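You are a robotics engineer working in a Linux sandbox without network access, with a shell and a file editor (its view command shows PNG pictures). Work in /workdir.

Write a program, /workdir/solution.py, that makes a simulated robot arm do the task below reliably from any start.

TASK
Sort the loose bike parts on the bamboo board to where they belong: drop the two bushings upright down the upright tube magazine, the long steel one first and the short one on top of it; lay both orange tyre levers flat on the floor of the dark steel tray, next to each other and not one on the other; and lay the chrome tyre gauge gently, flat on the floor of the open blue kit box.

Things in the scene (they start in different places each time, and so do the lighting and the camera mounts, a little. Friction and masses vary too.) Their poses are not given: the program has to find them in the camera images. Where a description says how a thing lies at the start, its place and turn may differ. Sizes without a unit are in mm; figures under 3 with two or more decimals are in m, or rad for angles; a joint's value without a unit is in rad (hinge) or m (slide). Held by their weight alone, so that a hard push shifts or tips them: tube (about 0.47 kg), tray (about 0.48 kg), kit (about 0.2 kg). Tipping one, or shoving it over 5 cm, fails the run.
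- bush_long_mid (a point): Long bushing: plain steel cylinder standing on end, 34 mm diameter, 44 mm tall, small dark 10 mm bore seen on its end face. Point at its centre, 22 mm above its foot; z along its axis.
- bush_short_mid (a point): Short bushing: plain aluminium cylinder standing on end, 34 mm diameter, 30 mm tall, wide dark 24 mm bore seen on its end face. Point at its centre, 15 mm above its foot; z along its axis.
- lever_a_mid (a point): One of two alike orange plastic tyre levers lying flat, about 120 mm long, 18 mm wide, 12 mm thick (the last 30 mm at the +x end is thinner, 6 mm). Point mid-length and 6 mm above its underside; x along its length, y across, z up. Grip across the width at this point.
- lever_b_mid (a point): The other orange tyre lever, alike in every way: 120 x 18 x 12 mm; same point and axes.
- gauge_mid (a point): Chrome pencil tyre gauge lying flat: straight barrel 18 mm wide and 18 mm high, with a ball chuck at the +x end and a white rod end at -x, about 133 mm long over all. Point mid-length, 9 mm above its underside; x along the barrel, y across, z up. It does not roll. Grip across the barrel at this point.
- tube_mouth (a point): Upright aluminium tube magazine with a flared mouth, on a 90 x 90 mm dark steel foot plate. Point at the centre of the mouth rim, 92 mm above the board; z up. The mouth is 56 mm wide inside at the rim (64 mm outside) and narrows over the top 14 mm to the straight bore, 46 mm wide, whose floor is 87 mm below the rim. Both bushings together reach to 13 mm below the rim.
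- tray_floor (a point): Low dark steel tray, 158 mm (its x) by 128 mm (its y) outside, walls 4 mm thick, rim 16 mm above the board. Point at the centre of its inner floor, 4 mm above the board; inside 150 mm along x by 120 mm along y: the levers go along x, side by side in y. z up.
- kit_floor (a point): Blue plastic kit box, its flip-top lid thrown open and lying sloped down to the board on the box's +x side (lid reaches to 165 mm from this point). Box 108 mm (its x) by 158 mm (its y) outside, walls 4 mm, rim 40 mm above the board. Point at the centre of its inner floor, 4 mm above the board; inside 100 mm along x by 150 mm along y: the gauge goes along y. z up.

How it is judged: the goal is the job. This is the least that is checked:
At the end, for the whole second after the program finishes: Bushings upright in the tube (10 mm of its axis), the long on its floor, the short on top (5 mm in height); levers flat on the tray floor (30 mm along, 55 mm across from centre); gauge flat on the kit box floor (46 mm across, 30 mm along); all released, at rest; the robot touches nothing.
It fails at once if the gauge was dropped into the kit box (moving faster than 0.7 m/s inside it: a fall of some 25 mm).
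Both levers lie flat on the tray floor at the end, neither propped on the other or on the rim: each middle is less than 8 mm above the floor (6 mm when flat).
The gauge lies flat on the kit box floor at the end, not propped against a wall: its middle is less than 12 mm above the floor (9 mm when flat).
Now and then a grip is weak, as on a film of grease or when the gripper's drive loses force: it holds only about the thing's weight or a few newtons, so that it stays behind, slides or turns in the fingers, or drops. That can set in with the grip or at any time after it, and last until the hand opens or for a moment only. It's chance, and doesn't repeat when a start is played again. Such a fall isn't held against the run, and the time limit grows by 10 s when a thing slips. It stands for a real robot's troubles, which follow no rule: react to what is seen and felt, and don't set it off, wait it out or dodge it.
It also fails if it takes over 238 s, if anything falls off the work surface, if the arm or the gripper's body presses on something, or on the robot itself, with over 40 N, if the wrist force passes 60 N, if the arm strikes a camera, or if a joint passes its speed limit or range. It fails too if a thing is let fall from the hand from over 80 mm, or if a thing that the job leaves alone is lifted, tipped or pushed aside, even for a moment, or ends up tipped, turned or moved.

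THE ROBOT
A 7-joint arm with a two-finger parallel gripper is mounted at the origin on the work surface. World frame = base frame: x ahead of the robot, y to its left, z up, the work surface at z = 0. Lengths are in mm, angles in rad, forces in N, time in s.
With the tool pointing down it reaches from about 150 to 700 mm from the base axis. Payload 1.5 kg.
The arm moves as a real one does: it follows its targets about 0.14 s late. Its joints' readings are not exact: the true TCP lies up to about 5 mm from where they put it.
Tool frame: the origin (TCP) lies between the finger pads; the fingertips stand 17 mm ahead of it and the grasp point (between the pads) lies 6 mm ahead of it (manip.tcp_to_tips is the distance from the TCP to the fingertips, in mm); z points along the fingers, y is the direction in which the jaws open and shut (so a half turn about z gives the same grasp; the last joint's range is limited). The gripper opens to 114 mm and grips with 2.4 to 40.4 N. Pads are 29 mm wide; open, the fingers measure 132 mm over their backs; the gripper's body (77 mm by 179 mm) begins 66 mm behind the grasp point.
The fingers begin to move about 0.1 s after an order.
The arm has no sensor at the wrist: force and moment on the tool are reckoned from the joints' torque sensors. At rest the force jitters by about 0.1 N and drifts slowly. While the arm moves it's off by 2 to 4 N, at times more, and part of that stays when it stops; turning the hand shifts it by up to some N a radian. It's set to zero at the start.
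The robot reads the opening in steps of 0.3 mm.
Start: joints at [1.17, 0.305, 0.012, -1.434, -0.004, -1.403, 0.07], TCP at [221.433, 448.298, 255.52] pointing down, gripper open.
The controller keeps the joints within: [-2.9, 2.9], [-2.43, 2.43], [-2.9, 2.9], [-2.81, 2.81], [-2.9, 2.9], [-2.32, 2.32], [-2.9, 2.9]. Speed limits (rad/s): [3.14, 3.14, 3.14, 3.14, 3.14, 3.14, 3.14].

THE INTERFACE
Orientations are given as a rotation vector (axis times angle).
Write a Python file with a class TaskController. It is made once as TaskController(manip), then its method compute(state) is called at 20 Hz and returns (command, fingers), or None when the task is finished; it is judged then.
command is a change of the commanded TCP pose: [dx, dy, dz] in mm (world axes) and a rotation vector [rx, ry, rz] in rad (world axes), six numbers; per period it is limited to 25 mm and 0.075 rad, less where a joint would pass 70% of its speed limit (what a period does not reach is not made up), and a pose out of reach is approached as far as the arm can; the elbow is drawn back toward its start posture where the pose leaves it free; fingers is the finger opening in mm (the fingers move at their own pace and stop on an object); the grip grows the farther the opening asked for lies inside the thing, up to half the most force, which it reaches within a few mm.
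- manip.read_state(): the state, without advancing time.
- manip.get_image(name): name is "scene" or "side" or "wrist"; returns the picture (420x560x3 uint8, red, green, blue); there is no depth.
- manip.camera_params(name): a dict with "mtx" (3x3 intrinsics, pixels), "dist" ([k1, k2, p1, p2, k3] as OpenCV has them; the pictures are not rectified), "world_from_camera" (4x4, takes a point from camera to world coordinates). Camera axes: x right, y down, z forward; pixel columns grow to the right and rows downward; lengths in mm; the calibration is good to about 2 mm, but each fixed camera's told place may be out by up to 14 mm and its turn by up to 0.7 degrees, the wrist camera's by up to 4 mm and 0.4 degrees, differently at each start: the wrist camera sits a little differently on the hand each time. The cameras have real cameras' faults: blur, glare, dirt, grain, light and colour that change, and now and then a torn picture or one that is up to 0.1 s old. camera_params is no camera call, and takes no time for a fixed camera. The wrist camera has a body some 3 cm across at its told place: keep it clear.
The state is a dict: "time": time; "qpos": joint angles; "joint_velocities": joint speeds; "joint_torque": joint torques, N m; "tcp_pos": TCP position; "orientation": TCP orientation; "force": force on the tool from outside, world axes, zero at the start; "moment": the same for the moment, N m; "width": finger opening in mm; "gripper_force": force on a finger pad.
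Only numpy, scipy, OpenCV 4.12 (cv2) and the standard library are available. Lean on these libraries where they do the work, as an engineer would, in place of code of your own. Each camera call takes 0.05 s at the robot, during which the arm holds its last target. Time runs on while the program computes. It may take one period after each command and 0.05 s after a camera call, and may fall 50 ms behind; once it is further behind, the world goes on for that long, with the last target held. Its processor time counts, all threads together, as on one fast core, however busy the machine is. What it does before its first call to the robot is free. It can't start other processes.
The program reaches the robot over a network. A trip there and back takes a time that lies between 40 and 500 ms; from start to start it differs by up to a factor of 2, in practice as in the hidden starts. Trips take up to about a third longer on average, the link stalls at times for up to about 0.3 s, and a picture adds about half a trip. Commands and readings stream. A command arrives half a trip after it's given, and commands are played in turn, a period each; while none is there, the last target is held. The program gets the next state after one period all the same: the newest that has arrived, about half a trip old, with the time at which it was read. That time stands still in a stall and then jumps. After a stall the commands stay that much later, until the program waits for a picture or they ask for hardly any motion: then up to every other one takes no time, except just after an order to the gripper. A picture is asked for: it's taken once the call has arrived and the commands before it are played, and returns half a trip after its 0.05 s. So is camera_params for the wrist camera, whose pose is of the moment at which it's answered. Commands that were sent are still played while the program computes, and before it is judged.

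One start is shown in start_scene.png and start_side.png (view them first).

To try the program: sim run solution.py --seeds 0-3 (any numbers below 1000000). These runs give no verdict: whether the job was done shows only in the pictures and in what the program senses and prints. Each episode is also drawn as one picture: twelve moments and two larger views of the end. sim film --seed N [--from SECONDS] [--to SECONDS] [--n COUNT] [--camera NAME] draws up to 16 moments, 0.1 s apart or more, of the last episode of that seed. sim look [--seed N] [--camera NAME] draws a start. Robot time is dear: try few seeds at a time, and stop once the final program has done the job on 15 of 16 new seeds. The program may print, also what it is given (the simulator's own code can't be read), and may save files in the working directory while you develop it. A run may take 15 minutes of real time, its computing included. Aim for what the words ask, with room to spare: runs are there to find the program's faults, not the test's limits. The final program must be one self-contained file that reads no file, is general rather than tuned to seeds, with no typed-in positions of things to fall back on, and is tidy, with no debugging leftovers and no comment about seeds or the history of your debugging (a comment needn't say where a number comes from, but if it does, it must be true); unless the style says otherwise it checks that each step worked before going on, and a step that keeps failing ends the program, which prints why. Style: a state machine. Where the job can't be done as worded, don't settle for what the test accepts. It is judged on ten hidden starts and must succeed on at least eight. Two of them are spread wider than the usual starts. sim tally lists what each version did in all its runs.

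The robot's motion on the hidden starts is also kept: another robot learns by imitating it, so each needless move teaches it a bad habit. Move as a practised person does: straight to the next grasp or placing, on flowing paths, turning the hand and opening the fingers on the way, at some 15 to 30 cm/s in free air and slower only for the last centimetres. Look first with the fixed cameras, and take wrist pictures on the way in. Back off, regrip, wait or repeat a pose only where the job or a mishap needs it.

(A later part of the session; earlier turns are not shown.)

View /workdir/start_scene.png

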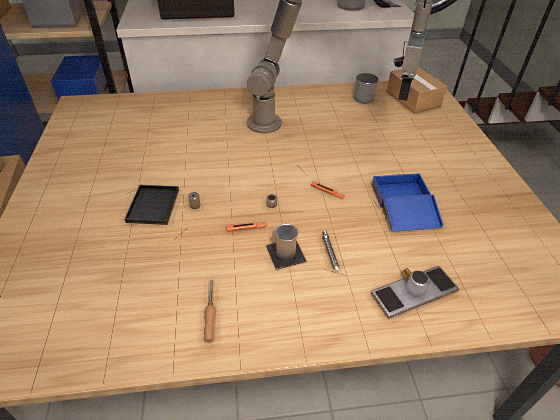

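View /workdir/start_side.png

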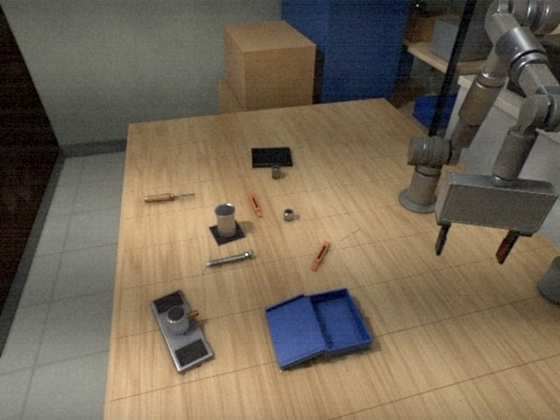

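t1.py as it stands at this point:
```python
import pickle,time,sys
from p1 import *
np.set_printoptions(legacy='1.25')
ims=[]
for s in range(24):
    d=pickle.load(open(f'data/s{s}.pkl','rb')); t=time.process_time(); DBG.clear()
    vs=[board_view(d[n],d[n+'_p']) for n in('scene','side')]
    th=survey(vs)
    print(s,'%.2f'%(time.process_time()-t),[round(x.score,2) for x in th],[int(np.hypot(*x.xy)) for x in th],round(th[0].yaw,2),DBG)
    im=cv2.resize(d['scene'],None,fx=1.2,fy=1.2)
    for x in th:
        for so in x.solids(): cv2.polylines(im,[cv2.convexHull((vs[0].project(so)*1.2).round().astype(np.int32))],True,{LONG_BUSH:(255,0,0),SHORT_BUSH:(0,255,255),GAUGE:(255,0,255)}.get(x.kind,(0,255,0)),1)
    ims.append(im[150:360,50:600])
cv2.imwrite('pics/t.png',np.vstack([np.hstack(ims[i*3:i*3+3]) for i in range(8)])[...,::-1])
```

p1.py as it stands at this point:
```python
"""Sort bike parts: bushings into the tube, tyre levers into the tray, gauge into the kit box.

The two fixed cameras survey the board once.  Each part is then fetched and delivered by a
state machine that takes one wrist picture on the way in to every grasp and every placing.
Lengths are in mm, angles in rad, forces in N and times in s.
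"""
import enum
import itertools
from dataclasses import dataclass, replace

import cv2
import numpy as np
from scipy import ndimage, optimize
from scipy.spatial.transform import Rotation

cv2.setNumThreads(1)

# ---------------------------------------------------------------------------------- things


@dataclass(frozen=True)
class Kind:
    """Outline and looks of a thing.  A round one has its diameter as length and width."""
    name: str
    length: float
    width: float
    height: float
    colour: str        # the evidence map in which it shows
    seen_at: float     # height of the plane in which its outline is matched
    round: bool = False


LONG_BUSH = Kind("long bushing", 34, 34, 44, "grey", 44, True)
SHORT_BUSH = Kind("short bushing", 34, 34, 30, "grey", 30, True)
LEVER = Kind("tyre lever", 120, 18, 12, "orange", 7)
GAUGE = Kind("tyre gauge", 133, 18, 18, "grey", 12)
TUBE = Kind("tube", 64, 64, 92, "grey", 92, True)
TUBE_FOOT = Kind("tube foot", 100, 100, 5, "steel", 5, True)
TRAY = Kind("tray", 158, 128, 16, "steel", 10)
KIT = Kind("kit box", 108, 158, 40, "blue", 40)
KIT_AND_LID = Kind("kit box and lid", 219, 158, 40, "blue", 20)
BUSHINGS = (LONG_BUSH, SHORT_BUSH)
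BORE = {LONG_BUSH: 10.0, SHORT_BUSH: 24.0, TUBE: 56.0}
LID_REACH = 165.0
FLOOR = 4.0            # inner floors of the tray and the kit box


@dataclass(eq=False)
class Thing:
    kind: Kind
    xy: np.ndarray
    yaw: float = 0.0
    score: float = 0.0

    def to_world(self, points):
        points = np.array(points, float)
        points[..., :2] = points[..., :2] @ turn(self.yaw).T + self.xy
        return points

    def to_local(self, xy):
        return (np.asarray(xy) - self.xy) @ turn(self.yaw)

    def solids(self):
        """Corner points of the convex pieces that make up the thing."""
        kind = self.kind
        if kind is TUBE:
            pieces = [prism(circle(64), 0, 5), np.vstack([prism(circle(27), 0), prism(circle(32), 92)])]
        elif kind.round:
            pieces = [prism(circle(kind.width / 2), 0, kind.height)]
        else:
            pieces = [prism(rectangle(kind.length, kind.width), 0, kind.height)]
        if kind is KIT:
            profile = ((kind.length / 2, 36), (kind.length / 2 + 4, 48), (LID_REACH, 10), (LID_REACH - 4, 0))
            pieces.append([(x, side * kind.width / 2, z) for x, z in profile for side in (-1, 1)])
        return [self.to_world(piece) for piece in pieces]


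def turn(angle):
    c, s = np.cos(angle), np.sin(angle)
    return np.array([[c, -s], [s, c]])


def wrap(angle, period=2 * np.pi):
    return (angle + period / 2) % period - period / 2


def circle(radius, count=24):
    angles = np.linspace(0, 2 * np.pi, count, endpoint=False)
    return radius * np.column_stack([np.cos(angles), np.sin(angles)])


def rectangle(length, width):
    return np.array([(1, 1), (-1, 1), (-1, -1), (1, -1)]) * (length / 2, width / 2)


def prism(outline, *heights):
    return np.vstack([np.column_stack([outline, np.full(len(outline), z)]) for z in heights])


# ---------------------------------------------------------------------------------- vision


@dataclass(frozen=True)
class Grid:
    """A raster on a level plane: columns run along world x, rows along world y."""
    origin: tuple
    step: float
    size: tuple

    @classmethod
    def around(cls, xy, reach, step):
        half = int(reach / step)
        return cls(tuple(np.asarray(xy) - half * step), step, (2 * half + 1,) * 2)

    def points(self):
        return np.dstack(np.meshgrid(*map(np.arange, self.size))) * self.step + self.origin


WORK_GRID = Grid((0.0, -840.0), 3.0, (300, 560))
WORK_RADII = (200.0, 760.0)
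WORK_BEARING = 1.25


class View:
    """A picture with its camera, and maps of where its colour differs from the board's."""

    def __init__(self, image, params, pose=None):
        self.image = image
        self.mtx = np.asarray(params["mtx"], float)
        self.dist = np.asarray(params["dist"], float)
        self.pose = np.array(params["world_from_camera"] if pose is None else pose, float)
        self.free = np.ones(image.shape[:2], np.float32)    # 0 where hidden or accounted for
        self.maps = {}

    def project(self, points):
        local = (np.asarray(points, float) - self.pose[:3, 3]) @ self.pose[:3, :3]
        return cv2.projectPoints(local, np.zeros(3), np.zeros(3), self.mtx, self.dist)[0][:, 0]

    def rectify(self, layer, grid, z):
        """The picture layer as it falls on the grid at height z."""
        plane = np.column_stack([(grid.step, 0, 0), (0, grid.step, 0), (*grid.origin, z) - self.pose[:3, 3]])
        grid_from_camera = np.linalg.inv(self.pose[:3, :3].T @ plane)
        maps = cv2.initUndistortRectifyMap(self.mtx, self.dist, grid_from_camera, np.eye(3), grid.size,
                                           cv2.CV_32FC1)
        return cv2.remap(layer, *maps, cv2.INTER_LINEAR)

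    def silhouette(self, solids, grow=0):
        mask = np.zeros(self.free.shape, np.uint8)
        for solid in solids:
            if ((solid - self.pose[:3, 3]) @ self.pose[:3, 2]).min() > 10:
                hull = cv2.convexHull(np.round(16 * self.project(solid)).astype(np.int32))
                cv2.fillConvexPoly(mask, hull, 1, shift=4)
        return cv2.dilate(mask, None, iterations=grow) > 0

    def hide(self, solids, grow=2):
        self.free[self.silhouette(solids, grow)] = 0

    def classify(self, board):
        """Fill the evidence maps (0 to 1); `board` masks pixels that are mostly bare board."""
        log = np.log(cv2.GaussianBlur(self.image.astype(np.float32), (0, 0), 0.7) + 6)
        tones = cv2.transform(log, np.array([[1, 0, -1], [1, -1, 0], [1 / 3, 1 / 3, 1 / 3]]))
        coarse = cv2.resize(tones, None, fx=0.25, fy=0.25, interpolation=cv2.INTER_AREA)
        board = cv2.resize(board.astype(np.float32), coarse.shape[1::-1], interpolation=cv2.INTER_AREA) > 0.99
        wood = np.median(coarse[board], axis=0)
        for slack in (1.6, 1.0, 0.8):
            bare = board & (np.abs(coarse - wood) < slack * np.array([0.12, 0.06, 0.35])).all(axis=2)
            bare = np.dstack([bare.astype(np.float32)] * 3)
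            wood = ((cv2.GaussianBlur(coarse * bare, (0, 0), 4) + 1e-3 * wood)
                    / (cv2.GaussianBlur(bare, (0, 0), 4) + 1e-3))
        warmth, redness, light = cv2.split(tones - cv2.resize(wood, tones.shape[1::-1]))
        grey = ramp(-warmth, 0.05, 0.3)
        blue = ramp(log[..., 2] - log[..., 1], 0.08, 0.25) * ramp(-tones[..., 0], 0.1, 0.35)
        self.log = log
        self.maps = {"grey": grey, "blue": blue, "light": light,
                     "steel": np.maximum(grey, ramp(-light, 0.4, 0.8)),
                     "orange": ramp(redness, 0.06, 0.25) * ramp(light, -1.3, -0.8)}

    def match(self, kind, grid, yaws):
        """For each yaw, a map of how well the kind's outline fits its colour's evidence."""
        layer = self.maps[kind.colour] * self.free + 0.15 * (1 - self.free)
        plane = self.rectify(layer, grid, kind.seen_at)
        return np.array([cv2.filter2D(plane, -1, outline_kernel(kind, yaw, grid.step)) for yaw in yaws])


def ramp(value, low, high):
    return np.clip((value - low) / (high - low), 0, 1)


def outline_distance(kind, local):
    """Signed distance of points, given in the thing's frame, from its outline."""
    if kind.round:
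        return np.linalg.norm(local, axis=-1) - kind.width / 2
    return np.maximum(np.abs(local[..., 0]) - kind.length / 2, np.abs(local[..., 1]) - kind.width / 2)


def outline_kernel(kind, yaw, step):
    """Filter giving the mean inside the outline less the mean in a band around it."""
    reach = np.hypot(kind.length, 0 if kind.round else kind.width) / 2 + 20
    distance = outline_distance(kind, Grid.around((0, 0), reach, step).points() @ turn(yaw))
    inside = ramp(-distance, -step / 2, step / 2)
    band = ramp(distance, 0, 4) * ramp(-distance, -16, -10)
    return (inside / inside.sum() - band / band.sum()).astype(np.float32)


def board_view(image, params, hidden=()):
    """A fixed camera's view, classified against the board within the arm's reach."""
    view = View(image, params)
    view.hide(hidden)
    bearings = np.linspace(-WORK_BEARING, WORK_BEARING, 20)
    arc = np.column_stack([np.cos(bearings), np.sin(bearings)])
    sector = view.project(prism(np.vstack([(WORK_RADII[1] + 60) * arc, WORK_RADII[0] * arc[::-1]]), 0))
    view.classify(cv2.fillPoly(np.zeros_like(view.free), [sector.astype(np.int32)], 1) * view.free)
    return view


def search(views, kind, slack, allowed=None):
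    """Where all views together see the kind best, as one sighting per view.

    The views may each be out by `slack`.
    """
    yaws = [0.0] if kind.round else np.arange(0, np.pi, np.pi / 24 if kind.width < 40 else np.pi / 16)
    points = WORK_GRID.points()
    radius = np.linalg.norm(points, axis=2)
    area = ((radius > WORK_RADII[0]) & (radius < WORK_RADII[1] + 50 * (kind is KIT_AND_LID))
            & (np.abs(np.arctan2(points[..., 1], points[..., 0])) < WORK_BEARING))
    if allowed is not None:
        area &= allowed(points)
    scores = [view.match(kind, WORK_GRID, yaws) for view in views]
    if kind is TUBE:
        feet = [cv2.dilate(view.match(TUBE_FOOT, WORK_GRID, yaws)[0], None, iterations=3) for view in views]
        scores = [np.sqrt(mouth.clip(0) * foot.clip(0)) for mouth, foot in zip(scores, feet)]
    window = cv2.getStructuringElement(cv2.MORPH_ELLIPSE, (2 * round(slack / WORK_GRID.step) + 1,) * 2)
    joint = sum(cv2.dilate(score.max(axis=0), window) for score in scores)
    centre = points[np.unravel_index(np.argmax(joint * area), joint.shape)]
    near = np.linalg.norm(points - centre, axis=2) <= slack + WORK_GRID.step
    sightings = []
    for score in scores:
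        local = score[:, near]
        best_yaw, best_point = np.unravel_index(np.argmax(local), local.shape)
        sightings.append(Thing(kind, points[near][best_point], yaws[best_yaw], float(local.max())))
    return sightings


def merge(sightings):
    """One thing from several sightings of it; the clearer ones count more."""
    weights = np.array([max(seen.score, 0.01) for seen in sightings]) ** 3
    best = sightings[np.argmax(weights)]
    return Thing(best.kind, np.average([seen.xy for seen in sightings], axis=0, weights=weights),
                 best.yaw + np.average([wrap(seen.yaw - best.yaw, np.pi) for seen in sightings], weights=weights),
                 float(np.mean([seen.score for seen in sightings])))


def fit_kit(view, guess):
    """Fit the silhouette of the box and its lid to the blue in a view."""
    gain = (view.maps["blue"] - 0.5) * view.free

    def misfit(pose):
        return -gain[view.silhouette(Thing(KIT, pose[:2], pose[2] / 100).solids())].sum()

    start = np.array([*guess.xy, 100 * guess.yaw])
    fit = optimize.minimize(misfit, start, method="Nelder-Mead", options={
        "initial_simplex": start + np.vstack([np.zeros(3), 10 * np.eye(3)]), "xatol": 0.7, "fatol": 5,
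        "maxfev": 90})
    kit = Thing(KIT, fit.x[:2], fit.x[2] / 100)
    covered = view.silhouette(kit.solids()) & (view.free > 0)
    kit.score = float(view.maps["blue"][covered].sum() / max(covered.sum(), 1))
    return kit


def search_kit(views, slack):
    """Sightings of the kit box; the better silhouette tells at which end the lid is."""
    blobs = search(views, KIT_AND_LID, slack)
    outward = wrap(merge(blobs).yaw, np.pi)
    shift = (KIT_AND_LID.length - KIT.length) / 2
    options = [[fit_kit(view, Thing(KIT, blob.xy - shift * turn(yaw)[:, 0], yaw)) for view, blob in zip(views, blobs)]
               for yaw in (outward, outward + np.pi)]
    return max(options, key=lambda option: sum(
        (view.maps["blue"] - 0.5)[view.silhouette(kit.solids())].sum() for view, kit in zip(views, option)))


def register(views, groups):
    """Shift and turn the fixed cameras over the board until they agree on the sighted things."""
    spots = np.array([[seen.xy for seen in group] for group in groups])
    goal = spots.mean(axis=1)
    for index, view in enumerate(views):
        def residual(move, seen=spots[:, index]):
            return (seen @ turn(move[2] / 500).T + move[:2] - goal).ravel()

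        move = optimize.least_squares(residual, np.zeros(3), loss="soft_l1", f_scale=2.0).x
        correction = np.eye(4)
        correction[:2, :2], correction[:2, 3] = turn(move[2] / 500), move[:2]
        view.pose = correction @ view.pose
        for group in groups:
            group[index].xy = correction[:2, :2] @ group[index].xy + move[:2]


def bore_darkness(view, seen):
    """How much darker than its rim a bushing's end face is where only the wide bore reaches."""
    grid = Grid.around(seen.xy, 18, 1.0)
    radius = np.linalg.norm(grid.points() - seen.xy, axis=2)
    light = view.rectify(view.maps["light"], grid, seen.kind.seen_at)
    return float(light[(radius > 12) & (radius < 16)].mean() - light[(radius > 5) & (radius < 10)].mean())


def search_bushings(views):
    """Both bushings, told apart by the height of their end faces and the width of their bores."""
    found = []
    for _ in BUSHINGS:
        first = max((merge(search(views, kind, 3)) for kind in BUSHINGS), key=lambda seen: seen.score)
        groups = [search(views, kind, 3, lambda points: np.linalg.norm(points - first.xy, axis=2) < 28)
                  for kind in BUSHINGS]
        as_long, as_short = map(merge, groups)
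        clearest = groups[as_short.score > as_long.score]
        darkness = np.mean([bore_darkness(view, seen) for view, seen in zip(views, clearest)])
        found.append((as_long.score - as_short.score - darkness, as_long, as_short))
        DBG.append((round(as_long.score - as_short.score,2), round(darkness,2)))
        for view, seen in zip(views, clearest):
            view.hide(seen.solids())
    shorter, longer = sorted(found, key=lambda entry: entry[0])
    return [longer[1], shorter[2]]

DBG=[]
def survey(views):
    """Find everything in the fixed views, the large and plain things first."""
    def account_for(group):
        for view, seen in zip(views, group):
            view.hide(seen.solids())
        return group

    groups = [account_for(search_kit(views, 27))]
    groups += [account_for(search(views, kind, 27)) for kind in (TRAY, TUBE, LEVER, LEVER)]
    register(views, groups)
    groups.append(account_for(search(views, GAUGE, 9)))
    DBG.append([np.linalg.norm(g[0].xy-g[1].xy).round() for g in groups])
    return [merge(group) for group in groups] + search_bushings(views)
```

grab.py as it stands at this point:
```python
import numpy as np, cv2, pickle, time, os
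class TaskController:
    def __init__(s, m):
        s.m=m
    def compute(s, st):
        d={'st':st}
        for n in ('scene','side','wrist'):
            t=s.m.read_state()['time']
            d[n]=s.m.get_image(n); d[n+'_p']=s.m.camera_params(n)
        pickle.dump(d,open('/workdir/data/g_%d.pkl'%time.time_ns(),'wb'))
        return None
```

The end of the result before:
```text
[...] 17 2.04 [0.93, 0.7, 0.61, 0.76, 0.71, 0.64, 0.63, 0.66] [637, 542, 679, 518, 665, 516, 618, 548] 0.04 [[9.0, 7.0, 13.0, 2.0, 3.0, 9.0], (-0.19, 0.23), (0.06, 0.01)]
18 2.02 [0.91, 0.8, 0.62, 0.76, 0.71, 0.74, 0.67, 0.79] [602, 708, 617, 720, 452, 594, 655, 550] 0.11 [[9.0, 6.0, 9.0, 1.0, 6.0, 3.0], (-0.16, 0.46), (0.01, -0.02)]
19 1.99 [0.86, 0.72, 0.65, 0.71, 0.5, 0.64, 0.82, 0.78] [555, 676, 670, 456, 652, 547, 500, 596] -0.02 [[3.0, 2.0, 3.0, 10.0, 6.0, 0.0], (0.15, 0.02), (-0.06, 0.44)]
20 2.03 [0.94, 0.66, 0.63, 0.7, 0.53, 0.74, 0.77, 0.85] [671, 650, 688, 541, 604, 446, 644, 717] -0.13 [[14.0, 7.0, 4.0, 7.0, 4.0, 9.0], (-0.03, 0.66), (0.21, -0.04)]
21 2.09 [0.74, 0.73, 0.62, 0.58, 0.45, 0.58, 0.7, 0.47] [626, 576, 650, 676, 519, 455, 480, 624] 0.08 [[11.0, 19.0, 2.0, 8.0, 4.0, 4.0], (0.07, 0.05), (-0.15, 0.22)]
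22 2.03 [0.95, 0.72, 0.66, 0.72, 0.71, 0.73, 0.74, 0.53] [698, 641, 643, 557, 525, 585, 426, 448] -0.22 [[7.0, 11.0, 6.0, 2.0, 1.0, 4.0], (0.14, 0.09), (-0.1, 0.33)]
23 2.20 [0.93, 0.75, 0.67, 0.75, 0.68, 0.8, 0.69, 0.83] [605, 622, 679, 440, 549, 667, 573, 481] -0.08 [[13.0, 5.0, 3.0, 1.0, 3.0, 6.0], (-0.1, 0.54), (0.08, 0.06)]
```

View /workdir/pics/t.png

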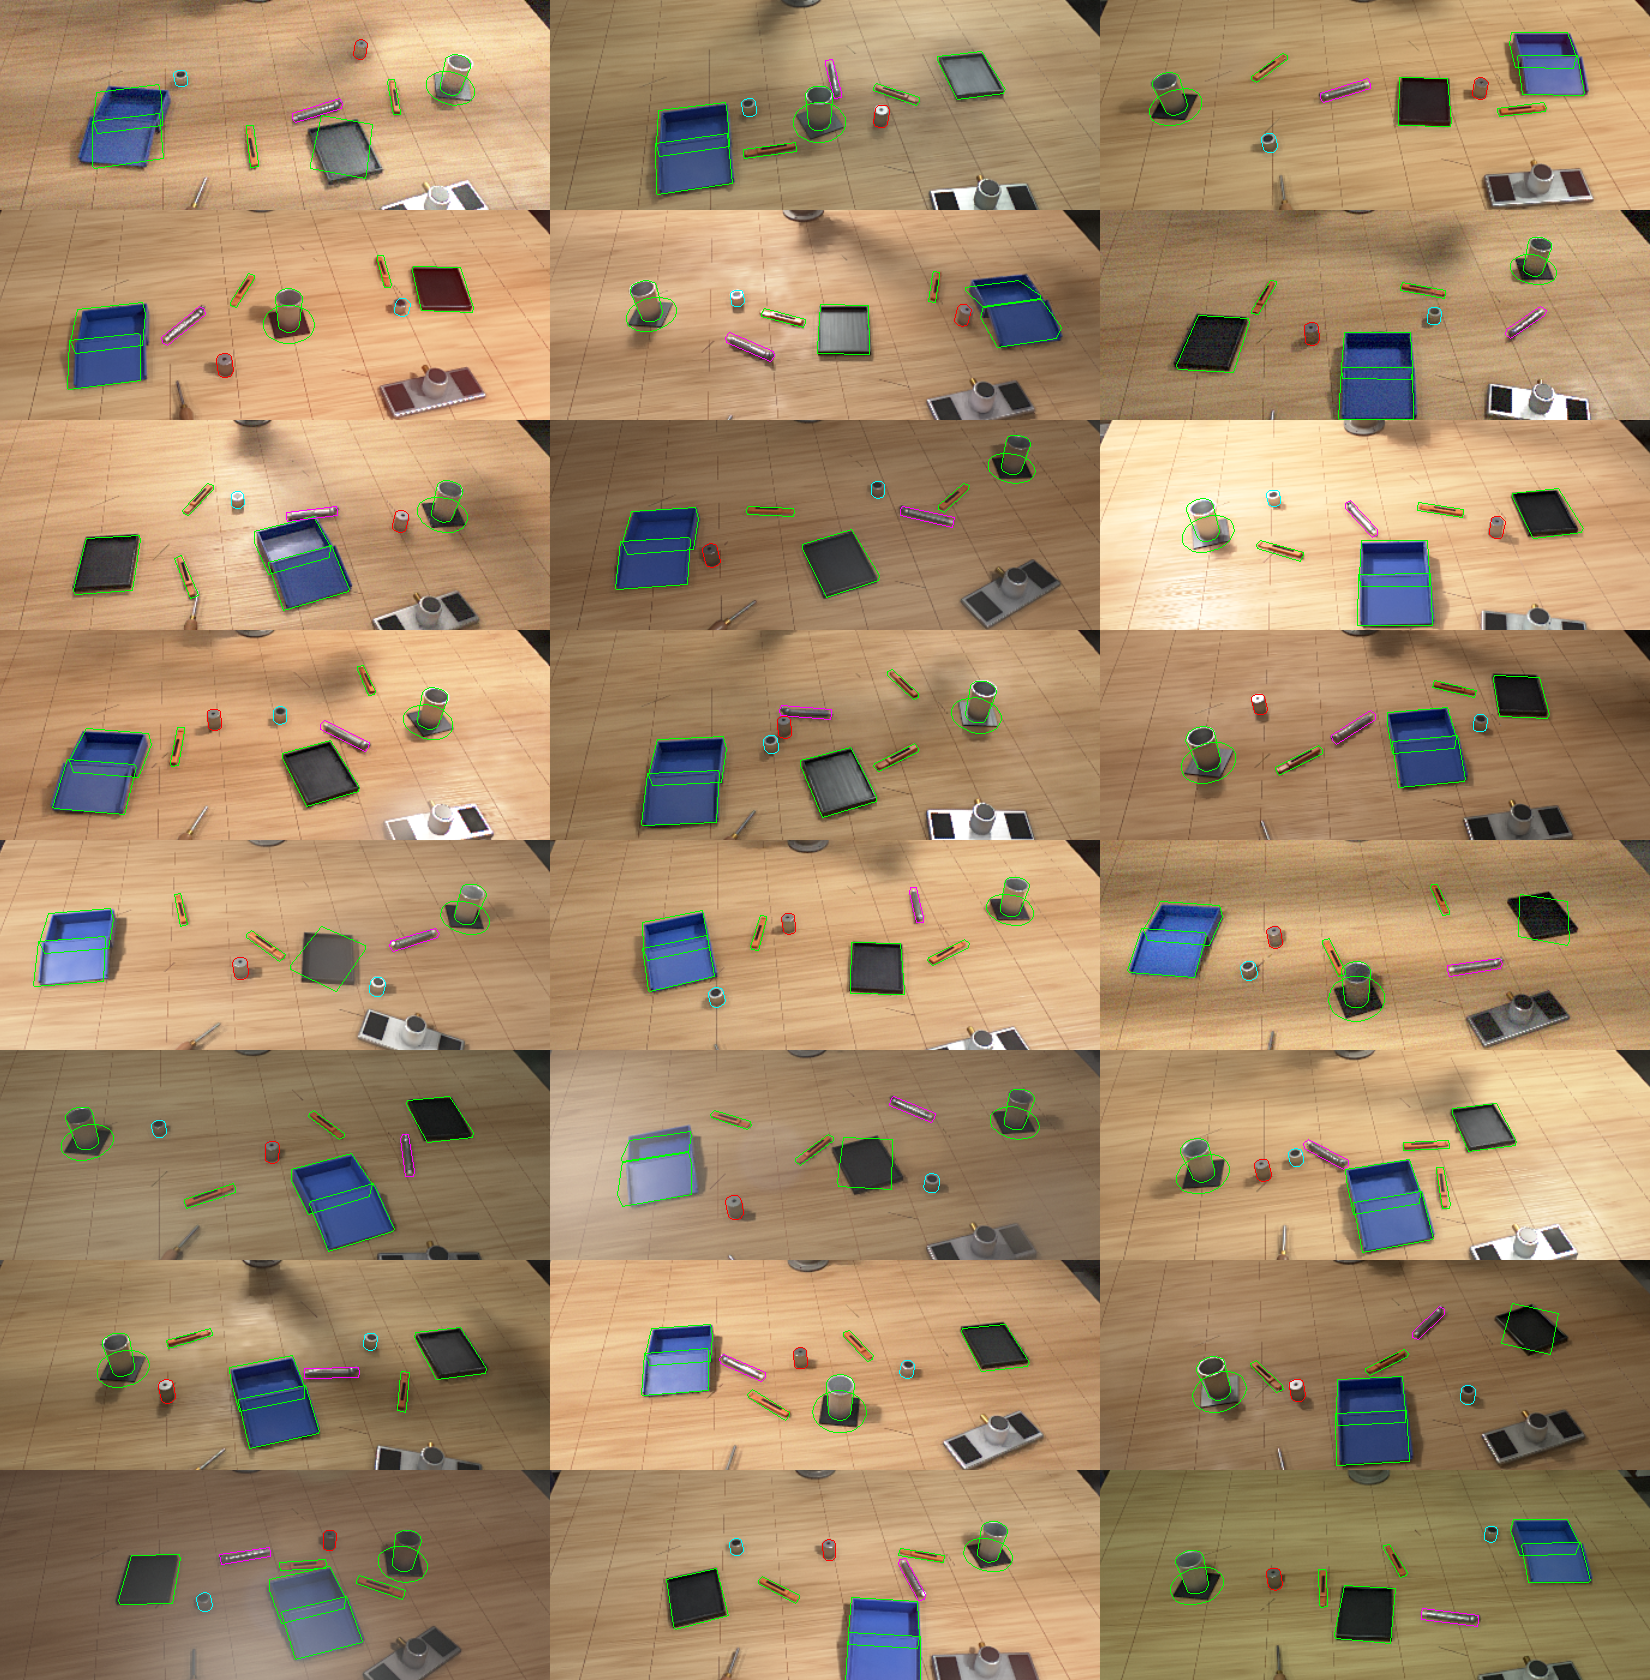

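```bash
cd /workdir; python3 - <<'E'
s=open('p1.py').read()
s=s.replace('''    inside = ramp(-distance, -step / 2, step / 2)
    band = ramp(distance, 0, 4) * ramp(-distance, -16, -10)
''','''    inside = ramp(-distance, -step / 2, step / 2)
    band = ramp(distance, 0, soft) * ramp(-distance, -4 * soft, -2.5 * soft)
''').replace('''    reach = np.hypot(kind.length, 0 if kind.round else kind.width) / 2 + 20
''','''    soft = 4 if kind.width < 110 else 10
    reach = np.hypot(kind.length, 0 if kind.round else kind.width) / 2 + 5 * soft
''')
s=s.replace('''WORK_GRID = Grid((0.0, -840.0), 3.0, (300, 560))
''','''FINE_GRID = Grid((60.0, -780.0), 3.0, (260, 520))
COARSE_GRID = Grid((0.0, -840.0), 6.0, (160, 280))
''')
a=s.index('def search(views'); b=s.index('def merge')
s=s[:a]+'''def search(views, kind, slack, around=None, within=np.inf):
    """Where all views together see the kind best, as one sighting per view.

    The views may each be out by `slack`.
    """
    yaws = [0.0] if kind.round else np.arange(0, np.pi, np.pi / 24)
    if around is not None:
        grid = Grid.around(around, within + kind.length / 2 + 20, 2.0)
    else:
        grid = FINE_GRID if kind.width < 110 else COARSE_GRID
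    points = grid.points()
    radius = np.linalg.norm(points, axis=2)
    area = ((radius > WORK_RADII[0]) & (radius < WORK_RADII[1] + 50 * (kind is KIT_AND_LID))
            & (np.abs(np.arctan2(points[..., 1], points[..., 0])) < WORK_BEARING))
    if around is not None:
        area &= np.linalg.norm(points - around, axis=2) < within
    scores = [view.match(kind, grid, yaws) for view in views]
    if kind is TUBE:
        feet = [cv2.dilate(view.match(TUBE_FOOT, grid, yaws)[0], None, iterations=3) for view in views]
        scores = [np.sqrt(mouth.clip(0) * foot.clip(0)) for mouth, foot in zip(scores, feet)]
    window = cv2.getStructuringElement(cv2.MORPH_ELLIPSE, (2 * round(slack / grid.step) + 1,) * 2)
    joint = sum(cv2.dilate(peak, window) + 0.1 * peak for peak in (score.max(axis=0) for score in scores))
    centre = points[np.unravel_index(np.argmax(joint * area), joint.shape)]
    near = np.linalg.norm(points - centre, axis=2) <= slack + grid.step
    sightings = []
    for score in scores:
        local = score[:, near]
        best_yaw, best_point = np.unravel_index(np.argmax(local), local.shape)
        sightings.append(Thing(kind, points[near][best_point], yaws[best_yaw], float(local.max())))
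    return sightings


'''+s[b:]
a=s.index('def fit_kit'); b=s.index('def register')
s=s[:a]+'''def fit_kit(view, guess):
    """Fit the silhouette of the box and its lid to the blue in a view."""
    left, top, width, height = cv2.boundingRect(view.silhouette(guess.solids(), 25).astype(np.uint8))
    if not width:
        return guess
    window = np.s_[top:top + height, left:left + width]
    blue = cv2.GaussianBlur(view.maps["blue"][window], (0, 0), 3)

    def misfit(pose):
        shape = view.silhouette(Thing(KIT, pose[:2], pose[2] / 100).solids())[window] * view.free[window]
        shape = cv2.GaussianBlur(shape, (0, 0), 3)
        return -(shape * blue).sum() / (cv2.norm(shape) * cv2.norm(blue) + 1)

    start = np.array([*guess.xy, 100 * guess.yaw])
    fit = optimize.minimize(misfit, start, method="Nelder-Mead", options={
        "initial_simplex": start + np.vstack([np.zeros(3), 10 * np.eye(3)]), "xatol": 0.7, "fatol": 1e-3,
        "maxfev": 90})
    return Thing(KIT, fit.x[:2], fit.x[2] / 100, -float(fit.fun))


def search_kit(views, slack):
    """Sightings of the kit box.  Its lid points away from the robot unless the silhouettes clearly differ."""
    blobs = search(views, KIT_AND_LID, slack)
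    outward = wrap(merge(blobs).yaw, np.pi)
    shift = (KIT_AND_LID.length - KIT.length) / 2
    away, towards = ([fit_kit(view, Thing(KIT, blob.xy - shift * turn(yaw)[:, 0], yaw))
                      for view, blob in zip(views, blobs)] for yaw in (outward, outward + np.pi))
    DBG.append(round((1-merge(towards).score)/(1-merge(away).score),2))
    return towards if 1 - merge(towards).score < 0.6 * (1 - merge(away).score) else away


'''+s[b:]
s=s.replace('''search(views, kind, 3, lambda points: np.linalg.norm(points - first.xy, axis=2) < 28)
                  for kind''','''search(views, kind, 3, first.xy, 28) for kind''')
s=s.replace("ramp(log[..., 2] - log[..., 1], 0.08, 0.25) * ramp(-tones[..., 0], 0.1, 0.35)","ramp(log[..., 2] - log[..., 1], 0.08, 0.3) * ramp(-tones[..., 0], 0.1, 0.4)")
open('p1.py','w').write(s)
E
OPENBLAS_NUM_THREADS=1 python3 t1.py
cat > ex_tail.py <<'E'

import pickle,time
def down(yaw): return Rotation.from_euler('xz',[np.pi,yaw])
class TaskController:
    def __init__(s,m): s.m=m; s.g=s.run(); s.log=[]; s.pics=[]
    def compute(s,st):
        s.st=st; r=next(s.g,None)
        s.log.append((st,s.p.copy(),s.R.as_rotvec()))
        if r is None: pickle.dump((s.log,s.pics,s.wp,s.H),open('/workdir/data/g_%d.pkl'%time.time_ns(),'wb'))
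        return r
    def go(s,p,yaw,w,v=250):
        p0,y0=s.p.copy(),s.yaw; p=np.array(p,float)
        n=int(max(np.linalg.norm(p-p0)/v*1.5,abs(yaw-y0)/.9*1.5,.5)*20)
        for i in range(1,n+1):
            u=i/n;u=u*u*(3-2*u); yield s.cmd(p0+(p-p0)*u,y0+(yaw-y0)*u,w)
    def cmd(s,p,yaw,w):
        R=down(yaw); c=np.r_[p-s.p,(R*s.R.inv()).as_rotvec()]; s.p,s.R,s.yaw=p,R,yaw; return c,w
    def pic(s,t):
        im=s.m.get_image('wrist'); st=s.m.read_state(); s.pics.append((t and (t.kind.name,t.xy,t.yaw),im,st)); print(t and t.kind.name,(st['tcp_pos']-s.p).round(2),st['qpos'].round(2),st['force'].round(1))
    def run(s):
        m=s.m; st=s.st; s.p=st['tcp_pos'].copy(); s.R=Rotation.from_rotvec(st['orientation']); M=s.R.as_matrix(); s.yaw=np.arctan2(M[1,0],M[0,0])
        T=np.eye(4);T[:3,:3]=M;T[:3,3]=s.p; s.wp=m.camera_params('wrist'); s.H=np.linalg.inv(T)@s.wp['world_from_camera']
        s.pic(None)
        th=survey([board_view(m.get_image(n),m.camera_params(n)) for n in('scene','side')])
        touched=0
        for t in sorted(th,key=lambda t:-np.arctan2(t.xy[1],t.xy[0])):
            az=np.arctan2(t.xy[1],t.xy[0]); yaw=az if t.kind.round else az+wrap(t.yaw+(t.kind is KIT)*np.pi/2-az,np.pi)
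            w=60 if t.kind.round else 44
            yield from s.go([*t.xy,160 if t.kind is TUBE else 135],yaw,w)
            for i in range(5): yield s.cmd(s.p,s.yaw,w)
            s.pic(t)
        for xy in ([250,-250],):
            yield from s.go([*xy,135],-.8,w)
            yield from s.go([*xy,27],-.8,w)
            for i in range(8): yield s.cmd(s.p,s.yaw,w)
            f0=s.st['force'][2]
            while s.st['force'][2]-f0<5 and s.p[2]>8:
                yield s.cmd(s.p-[0,0,.25],s.yaw,w); print('%.2f %.2f %.2f %.1f'%(s.st['time'],s.p[2],s.st['tcp_pos'][2],s.st['force'][2]-f0),end=' | ')
            for i in range(10):
                yield s.cmd(s.p,s.yaw,w); print('%.2f %.2f %.2f %.1f'%(s.st['time'],s.p[2],s.st['tcp_pos'][2],s.st['force'][2]-f0),end=' | ')
            yield from s.go([*xy,60],-.8,w)
E
cat p1.py ex_tail.py > ex.py; for s in 1 5; do sim run ex.py --seeds $s; mv data/g_*.pkl data/e$s.pkl; done
```

View /workdir/pics/t.png

```text
0 1.56 [0.99, 0.93, 0.61, 0.51, 0.5, 0.76, 0.77, 0.49] [615, 704, 700, 616, 654, 569, 436, 465] -0.25 [4.61, [11.0, 3.0, 18.0, 6.0, 7.0, 3.0], (0.34, 0.1), (-0.03, 0.48)]
1 1.49 [0.99, 0.93, 0.64, 0.66, 0.53, 0.67, 0.84, 0.63] [655, 626, 579, 670, 551, 437, 615, 550] 0.01 [2.91, [6.0, 4.0, 4.0, 2.0, 2.0, 4.0], (0.13, -0.03), (-0.12, 0.36)]
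2 1.50 [0.99, 0.92, 0.64, 0.7, 0.6, 0.71, 0.84, 0.53] [639, 570, 704, 714, 459, 498, 608, 702] -0.19 [1.5, [20.0, 2.0, 9.0, 5.0, 5.0, 7.0], (0.22, 0.06), (-0.03, 0.45)]
3 1.52 [0.99, 0.94, 0.64, 0.78, 0.65, 0.63, 0.56, 0.53] [695, 668, 576, 513, 451, 607, 720, 646] -0.01 [2.6, [19.0, 17.0, 2.0, 12.0, 4.0, 18.0], (0.08, 0.08), (-0.16, 0.51)]
4 1.51 [0.99, 0.9, 0.55, 0.75, 0.54, 0.77, 0.9, 0.48] [706, 565, 616, 542, 507, 619, 676, 466] 0.01 [1.26, [28.0, 0.0, 9.0, 7.0, 11.0, 6.0], (0.33, -0.0), (0.01, 0.08)]
5 1.49 [1.0, 0.91, 0.59, 0.76, 0.64, 0.58, 0.64, 0.76] [673, 705, 604, 469, 523, 703, 618, 573] -0.15 [4.97, [7.0, 9.0, 6.0, 2.0, 9.0, 9.0], (-0.1, 0.45), (0.01, 0.05)]
6 1.51 [0.96, 0.9, 0.63, 0.6, 0.47, 0.69, 0.88, 0.52] [610, 717, 707, 438, 694, 511, 658, 432] 0.14 [1.3, [17.0, 3.0, 2.0, 6.0, 4.0, 9.0], (0.16, 0.01), (-0.09, 0.17)]
7 1.50 [0.99, 0.93, 0.67, 0.65, 0.6, 0.78, 0.58, 0.79] [643, 657, 663, 477, 589, 598, 667, 452] -0.11 [3.77, [3.0, 6.0, 7.0, 5.0, 1.0, 7.0], (-0.18, 0.39), (-0.07, 0.05)]
8 1.51 [0.99, 0.94, 0.53, 0.5, 0.48, 0.64, 0.83, 0.44] [657, 668, 659, 626, 496, 483, 634, 475] -0.12 [2.05, [11.0, 15.0, 12.0, 2.0, 12.0, 0.0], (0.01, 0.05), (-0.07, 0.32)]
9 1.51 [0.99, 0.92, 0.66, 0.71, 0.51, 0.77, 0.72, 0.74] [670, 672, 674, 454, 581, 585, 486, 466] -0.22 [2.74, [18.0, 5.0, 9.0, 9.0, 18.0, 4.0], (-0.2, 0.42), (-0.02, 0.02)]
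10 1.54 [0.99, 0.93, 0.63, 0.75, 0.51, 0.64, 0.59, 0.69] [689, 711, 678, 466, 677, 475, 539, 591] -0.12 [2.4, [8.0, 2.0, 5.0, 2.0, 6.0, 3.0], (-0.16, 0.4), (0.0, 0.03)]
11 1.55 [0.99, 0.92, 0.61, 0.63, 0.58, 0.62, 0.52, 0.88] [538, 568, 709, 425, 622, 496, 500, 575] 0.01 [2.99, [8.0, 5.0, 3.0, 5.0, 1.0, 0.0], (-0.22, 0.53), (0.02, 0.03)]
12 1.55 [0.99, 0.89, 0.66, 0.59, 0.55, 0.82, 0.67, 0.78] [689, 600, 686, 457, 532, 642, 625, 724] 0.05 [1.57, [14.0, 5.0, 10.0, 4.0, 5.0, 4.0], (-0.07, 0.38), (0.1, -0.1)]
13 1.54 [1.0, 0.93, 0.66, 0.71, 0.54, 0.78, 0.68, 0.59] [581, 615, 682, 652, 467, 470, 437, 707] 0.14 [4.43, [9.0, 4.0, 4.0, 4.0, 3.0, 0.0], (-0.01, -0.01), (-0.07, 0.37)]
14 1.51 [0.99, 0.93, 0.65, 0.74, 0.64, 0.79, 0.65, 0.61] [656, 671, 715, 436, 591, 691, 570, 688] -0.21 [2.0, [8.0, 5.0, 2.0, 2.0, 9.0, 6.0], (0.04, 0.05), (-0.11, 0.32)]
15 1.45 [0.99, 0.93, 0.55, 0.81, 0.73, 0.79, 0.76, 0.5] [661, 653, 618, 461, 657, 669, 529, 487] 0.17 [3.02, [7.0, 7.0, 11.0, 2.0, 5.0, 0.0], (0.11, -0.0), (-0.05, 0.18)]
16 1.46 [0.92, 0.89, 0.67, 0.66, 0.63, 0.76, 0.8, 0.81] [634, 595, 711, 440, 515, 473, 730, 719] 0.13 [0.93, [28.0, 1.0, 6.0, 5.0, 4.0, 0.0], (0.22, -0.03), (-0.17, 0.36)]
17 1.53 [0.99, 0.93, 0.61, 0.76, 0.71, 0.64, 0.63, 0.67] [636, 542, 679, 518, 665, 516, 618, 546] 0.03 [3.36, [7.0, 5.0, 13.0, 3.0, 3.0, 9.0], (-0.18, 0.27), (0.05, 0.0)]
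18 1.52 [0.99, 0.94, 0.62, 0.76, 0.71, 0.73, 0.67, 0.79] [605, 708, 617, 720, 452, 594, 654, 550] 0.1 [2.14, [4.0, 7.0, 8.0, 1.0, 5.0, 0.0], (-0.14, 0.45), (-0.01, -0.06)]
19 1.55 [0.98, 0.93, 0.65, 0.71, 0.5, 0.64, 0.83, 0.8] [556, 675, 670, 455, 652, 547, 500, 598] -0.01 [1.57, [5.0, 5.0, 4.0, 8.0, 6.0, 0.0], (0.14, 0.02), (-0.09, 0.42)]
20 1.54 [0.99, 0.92, 0.63, 0.7, 0.53, 0.73, 0.79, 0.86] [673, 659, 688, 541, 603, 447, 645, 717] -0.12 [3.48, [10.0, 7.0, 6.0, 4.0, 3.0, 7.0], (-0.13, 0.62), (0.19, -0.04)]
21 1.51 [0.96, 0.9, 0.62, 0.58, 0.43, 0.58, 0.7, 0.47] [626, 577, 650, 676, 519, 455, 480, 622] 0.09 [1.21, [9.0, 15.0, 2.0, 8.0, 4.0, 4.0], (0.09, 0.05), (-0.14, 0.23)]
22 1.54 [1.0, 0.92, 0.66, 0.72, 0.71, 0.74, 0.74, 0.54] [699, 644, 643, 557, 525, 585, 427, 448] -0.23 [5.26, [3.0, 2.0, 5.0, 2.0, 2.0, 4.0], (0.12, 0.09), (-0.1, 0.3)]
23 1.56 [0.99, 0.92, 0.67, 0.75, 0.68, 0.8, 0.7, 0.83] [602, 624, 680, 440, 549, 667, 573, 481] -0.07 [1.79, [14.0, 5.0, 5.0, 1.0, 3.0, 6.0], (-0.09, 0.55), (0.07, 0.05)]
seed 1: ran (29.7 s, 1.6 s of it while the program computed)
  peaks (forces smoothed over 0.04 s; joint_speed as a share of its limit): {'wrist_N': 19.72, 'joint_speed': 0.38}
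  printed:
    None [0.04 0.03 0.06] [ 1.17  0.3   0.01 -1.43  0.   -1.4   0.07] [ 0.1  0.3 -0. ]
    tray [ 3.29 -1.49 -0.27] [ 0.79  0.69 -0.11 -1.17  0.07 -1.29  0.69] [-4.2  0.   1.9]
    tyre lever [ 2.94 -2.6   0.22] [ 0.36  0.5   0.05 -1.49 -0.03 -1.16 -0.5 ] [-1.7  0.8  0.5]
    long bushing [ 3.04 -2.33  0.61] [ 0.27  0.65 -0.05 -1.23  0.03 -1.26  0.04] [-3.9  0.6  0.8]
    tyre gauge [ 3.03 -2.6   0.19] [ 0.26  0.3  -0.15 -1.8   0.04 -1.05  0.1 ] [-2.5  1.1 -0.7]
    tube [ 2.93 -2.19  0.65] [ 0.04  0.56 -0.06 -1.32  0.03 -1.26  0.04] [-6.4  1.5  1.6]
    tyre lever [ 3.6  -2.16 -1.53] [-0.15  0.81 -0.11 -0.96  0.08 -1.38  1.34] [-8.2  6.  -0.3]
    short bushing [ 2.68 -2.4   0.87] [-0.38  0.49  0.1  -1.49 -0.05 -1.16  0.11] [-4.8  0.5  0.9]
    kit box [ 3.21 -2.36 -0.05] [-0.45  0.76 -0.05 -1.04  0.03 -1.35  1.07] [-6.2  6.   0.4]
    24.30 26.75 29.96 0.2 | 24.35 26.50 29.18 0.4 | 24.40 26.25 28.68 -0.2 | 24.44 26.00 28.39 -0.3 | 24.50 25.75 28.07 -0.3 | 24.55 25.50 27.86 -0.4 | 24.60 25.25 27.65 -0.2 | 24.65 25.00 27.40 -0.2 | 24.70 24.75 27.12 -0.0 | 24.74 24.50 26.88 0.0 | 24.79 24.25 26.59 0.1 | 24.84 24.00 26.30 0.2 | 24.90 23.75 25.99 -0.2 | 24.95 23.50 25.72 -0.1 | 25.00 23.25 25.46 -0.0 | 25.04 23.00 25.24 0.1 | 25.10 22.75 24.95 -0.2 | 25.15 22.50 24.70 0.1 | 25.20 22.25 24.45 0.2 | 25.25 22.00 24.20 0.3 | 25.30 21.75 23.95 0.2 | 25.35 21.50 23.70 0.1 | 25.39 21.25 23.49 0.2 | 25.45 21.00 23.20 0.2 | 25.49 20.75 22.99 -0.0 | 25.55 20.50 22.70 -0.3 | 25.60 20.25 22.45 0.2 | 25.65 20.00 22.20 -0.1 | 25.70 19.75 21.95 0.0 | 25.75 19.50 21.71 0.0 | 25.80 19.25 21.46 0.1 | 25.85 19.00 21.21 -0.1 | 25.90 18.75 20.95 0.1 | 25.95 18.50 20.71 0.2 | 26.00 18.25 20.45 0.0 | 26.05 18.00 20.21 -0.1 | 26.10 17.75 19.95 -0.3 | 26.15 17.50 19.70 -0.3 | 26.20 17.25 19.46 -0.3 | 26.25 17.00 19.21 -0.5 | 26.30 16.75 18.96 -0.3 | 26.34 16.50 18.75 -0.3 | 26.40 16.25 18.45 -0.5 | 26.45 16.00 18.21 -0.3 | 26.50 15.75 17.96 -0.6 | 26.55 15.50 17.70 -0.5 | 26.60 15.25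 17.46 -0.4 | 26.65 15.00 17.21 -0.1 | 26.70 14.75 16.96 -0.3 | 26.74 14.50 16.75 -0.5 | 26.79 14.25 16.50 -0.2 | 26.85 14.00 16.21 -0.1 | 26.90 13.75 15.96 -0.2 | 26.95 13.50 15.71 -0.5 | 27.00 13.25 15.46 -0.6 | 27.05 13.00 15.33 2.2 | 27.10 12.75 15.30 4.1 | 27.15 12.50 15.27 6.4 | 27.20 12.50 15.25 8.4 | 27.24 12.50 15.24 9.9 | 27.30 12.50 15.21 11.8 | 27.35 12.50 15.20 14.1 | 27.40 12.50 15.18 15.4 | 27.45 12.50 15.17 16.9 | 27.49 12.50 15.16 17.8 | 27.54 12.50 15.16 18.3 | 27.60 12.50 15.16 18.4 | 27.64 12.50 15.15 18.3 | 
seed 1 drawn, picture: /workdir/pics/film_25_1.png
1 run
seed 5: ran (30.15 s, 1.64 s of it while the program computed)
  peaks (forces smoothed over 0.04 s; joint_speed as a share of its limit): {'wrist_N': 18.75, 'joint_speed': 0.35}
  printed:
    None [0.03 0.03 0.06] [ 1.17  0.3   0.01 -1.43  0.   -1.4   0.07] [-0.1 -0.4 -0.2]
    tube [ 2.86 -1.72  0.55] [ 0.91  0.6  -0.02 -1.24  0.01 -1.3   0.05] [ 1.9 -1.5  1.9]
    tyre gauge [ 2.19 -3.22  0.35] [ 0.47  0.84  0.24 -0.88 -0.18 -1.44 -1.43] [-2.  -2.8 -0.8]
    tyre lever [ 3.13 -2.57  0.29] [ 0.41  0.35 -0.11 -1.72  0.04 -1.07 -0.89] [1.3 0.3 1.1]
    short bushing [ 3.42 -3.68  0.46] [ 0.37  0.58 -0.16 -1.37  0.09 -1.2  -0.  ] [1.6 0.5 0.5]
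    kit box [ 2.38 -2.63  0.32] [-0.09  0.76  0.17 -1.02 -0.12 -1.36 -1.36] [-0.6 -0.1 -0.6]
    long bushing [ 3.   -2.29  0.31] [-0.18  0.67 -0.12 -1.21  0.07 -1.27  0.01] [ 4.7 -1.5 -2.2]
    tyre lever [ 3.1  -1.93  0.26] [-0.46  0.47 -0.13 -1.54  0.06 -1.13 -0.21] [ 6.2 -2.4  1.4]
    tray [ 3.34 -2.    1.14] [-0.61  0.87  0.06 -0.82 -0.05 -1.45 -0.3 ] [ 4.6 -1.4  1.2]
    24.82 26.75 29.50 0.1 | 24.88 26.50 28.87 0.1 | 24.93 26.25 28.49 -0.4 | 24.98 26.00 28.21 -0.2 | 25.02 25.75 27.99 -0.1 | 25.07 25.50 27.80 -0.1 | 25.12 25.25 27.56 0.2 | 25.18 25.00 27.29 -0.1 | 25.23 24.75 26.99 -0.2 | 25.27 24.50 26.70 0.1 | 25.32 24.25 26.41 -0.1 | 25.38 24.00 26.13 -0.3 | 25.43 23.75 25.86 -0.2 | 25.47 23.50 25.64 -0.1 | 25.52 23.25 25.33 -0.2 | 25.57 23.00 25.08 0.2 | 25.62 22.75 24.82 0.2 | 25.67 22.50 24.61 0.3 | 25.73 22.25 24.32 0.3 | 25.77 22.00 24.07 0.5 | 25.82 21.75 23.82 0.4 | 25.88 21.50 23.58 0.5 | 25.93 21.25 23.33 0.3 | 25.98 21.00 23.08 0.3 | 26.02 20.75 22.83 0.2 | 26.07 20.50 22.58 0.4 | 26.12 20.25 22.33 0.1 | 26.18 20.00 22.08 0.6 | 26.23 19.75 21.83 0.3 | 26.27 19.50 21.58 0.3 | 26.32 19.25 21.33 0.2 | 26.38 19.00 21.08 0.4 | 26.43 18.75 20.83 0.3 | 26.48 18.50 20.58 0.2 | 26.52 18.25 20.33 0.2 | 26.57 18.00 20.12 0.6 | 26.62 17.75 19.83 0.4 | 26.68 17.50 19.58 0.3 | 26.73 17.25 19.33 0.5 | 26.77 17.00 19.08 0.5 | 26.82 16.75 18.83 0.7 | 26.88 16.50 18.58 0.7 | 26.93 16.25 18.33 0.6 | 26.98 16.00 18.08 0.7 | 27.02 15.75 17.83 0.6 | 27.07 15.50 17.58 0.4 | 27.12 15.25 17.33 0.4 | 27.18 15.00 17.08 0.4 | 27.23 14.75 16.83 0.6 | 27.27 14.50 16.58 0.3 | 27.32 14.25 16.33 0.3 | 27.38 14.00 16.08 0.5 | 27.43 13.75 15.83 0.5 | 27.48 13.50 15.58 0.3 | 27.52 13.25 15.35 2.2 | 27.57 13.00 15.32 3.7 | 27.62 12.75 15.30 5.8 | 27.68 12.75 15.27 8.1 | 27.73 12.75 15.25 9.6 | 27.77 12.75 15.23 11.4 | 27.82 12.75 15.21 13.1 | 27.88 12.75 15.20 14.6 | 27.93 12.75 15.19 16.1 | 27.97 12.75 15.18 16.7 | 28.02 12.75 15.18 16.9 | 28.07 12.75 15.17 17.2 | 28.12 12.75 15.17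 17.7 | 
seed 5 drawn, picture: /workdir/pics/film_26_5.png
1 run
```

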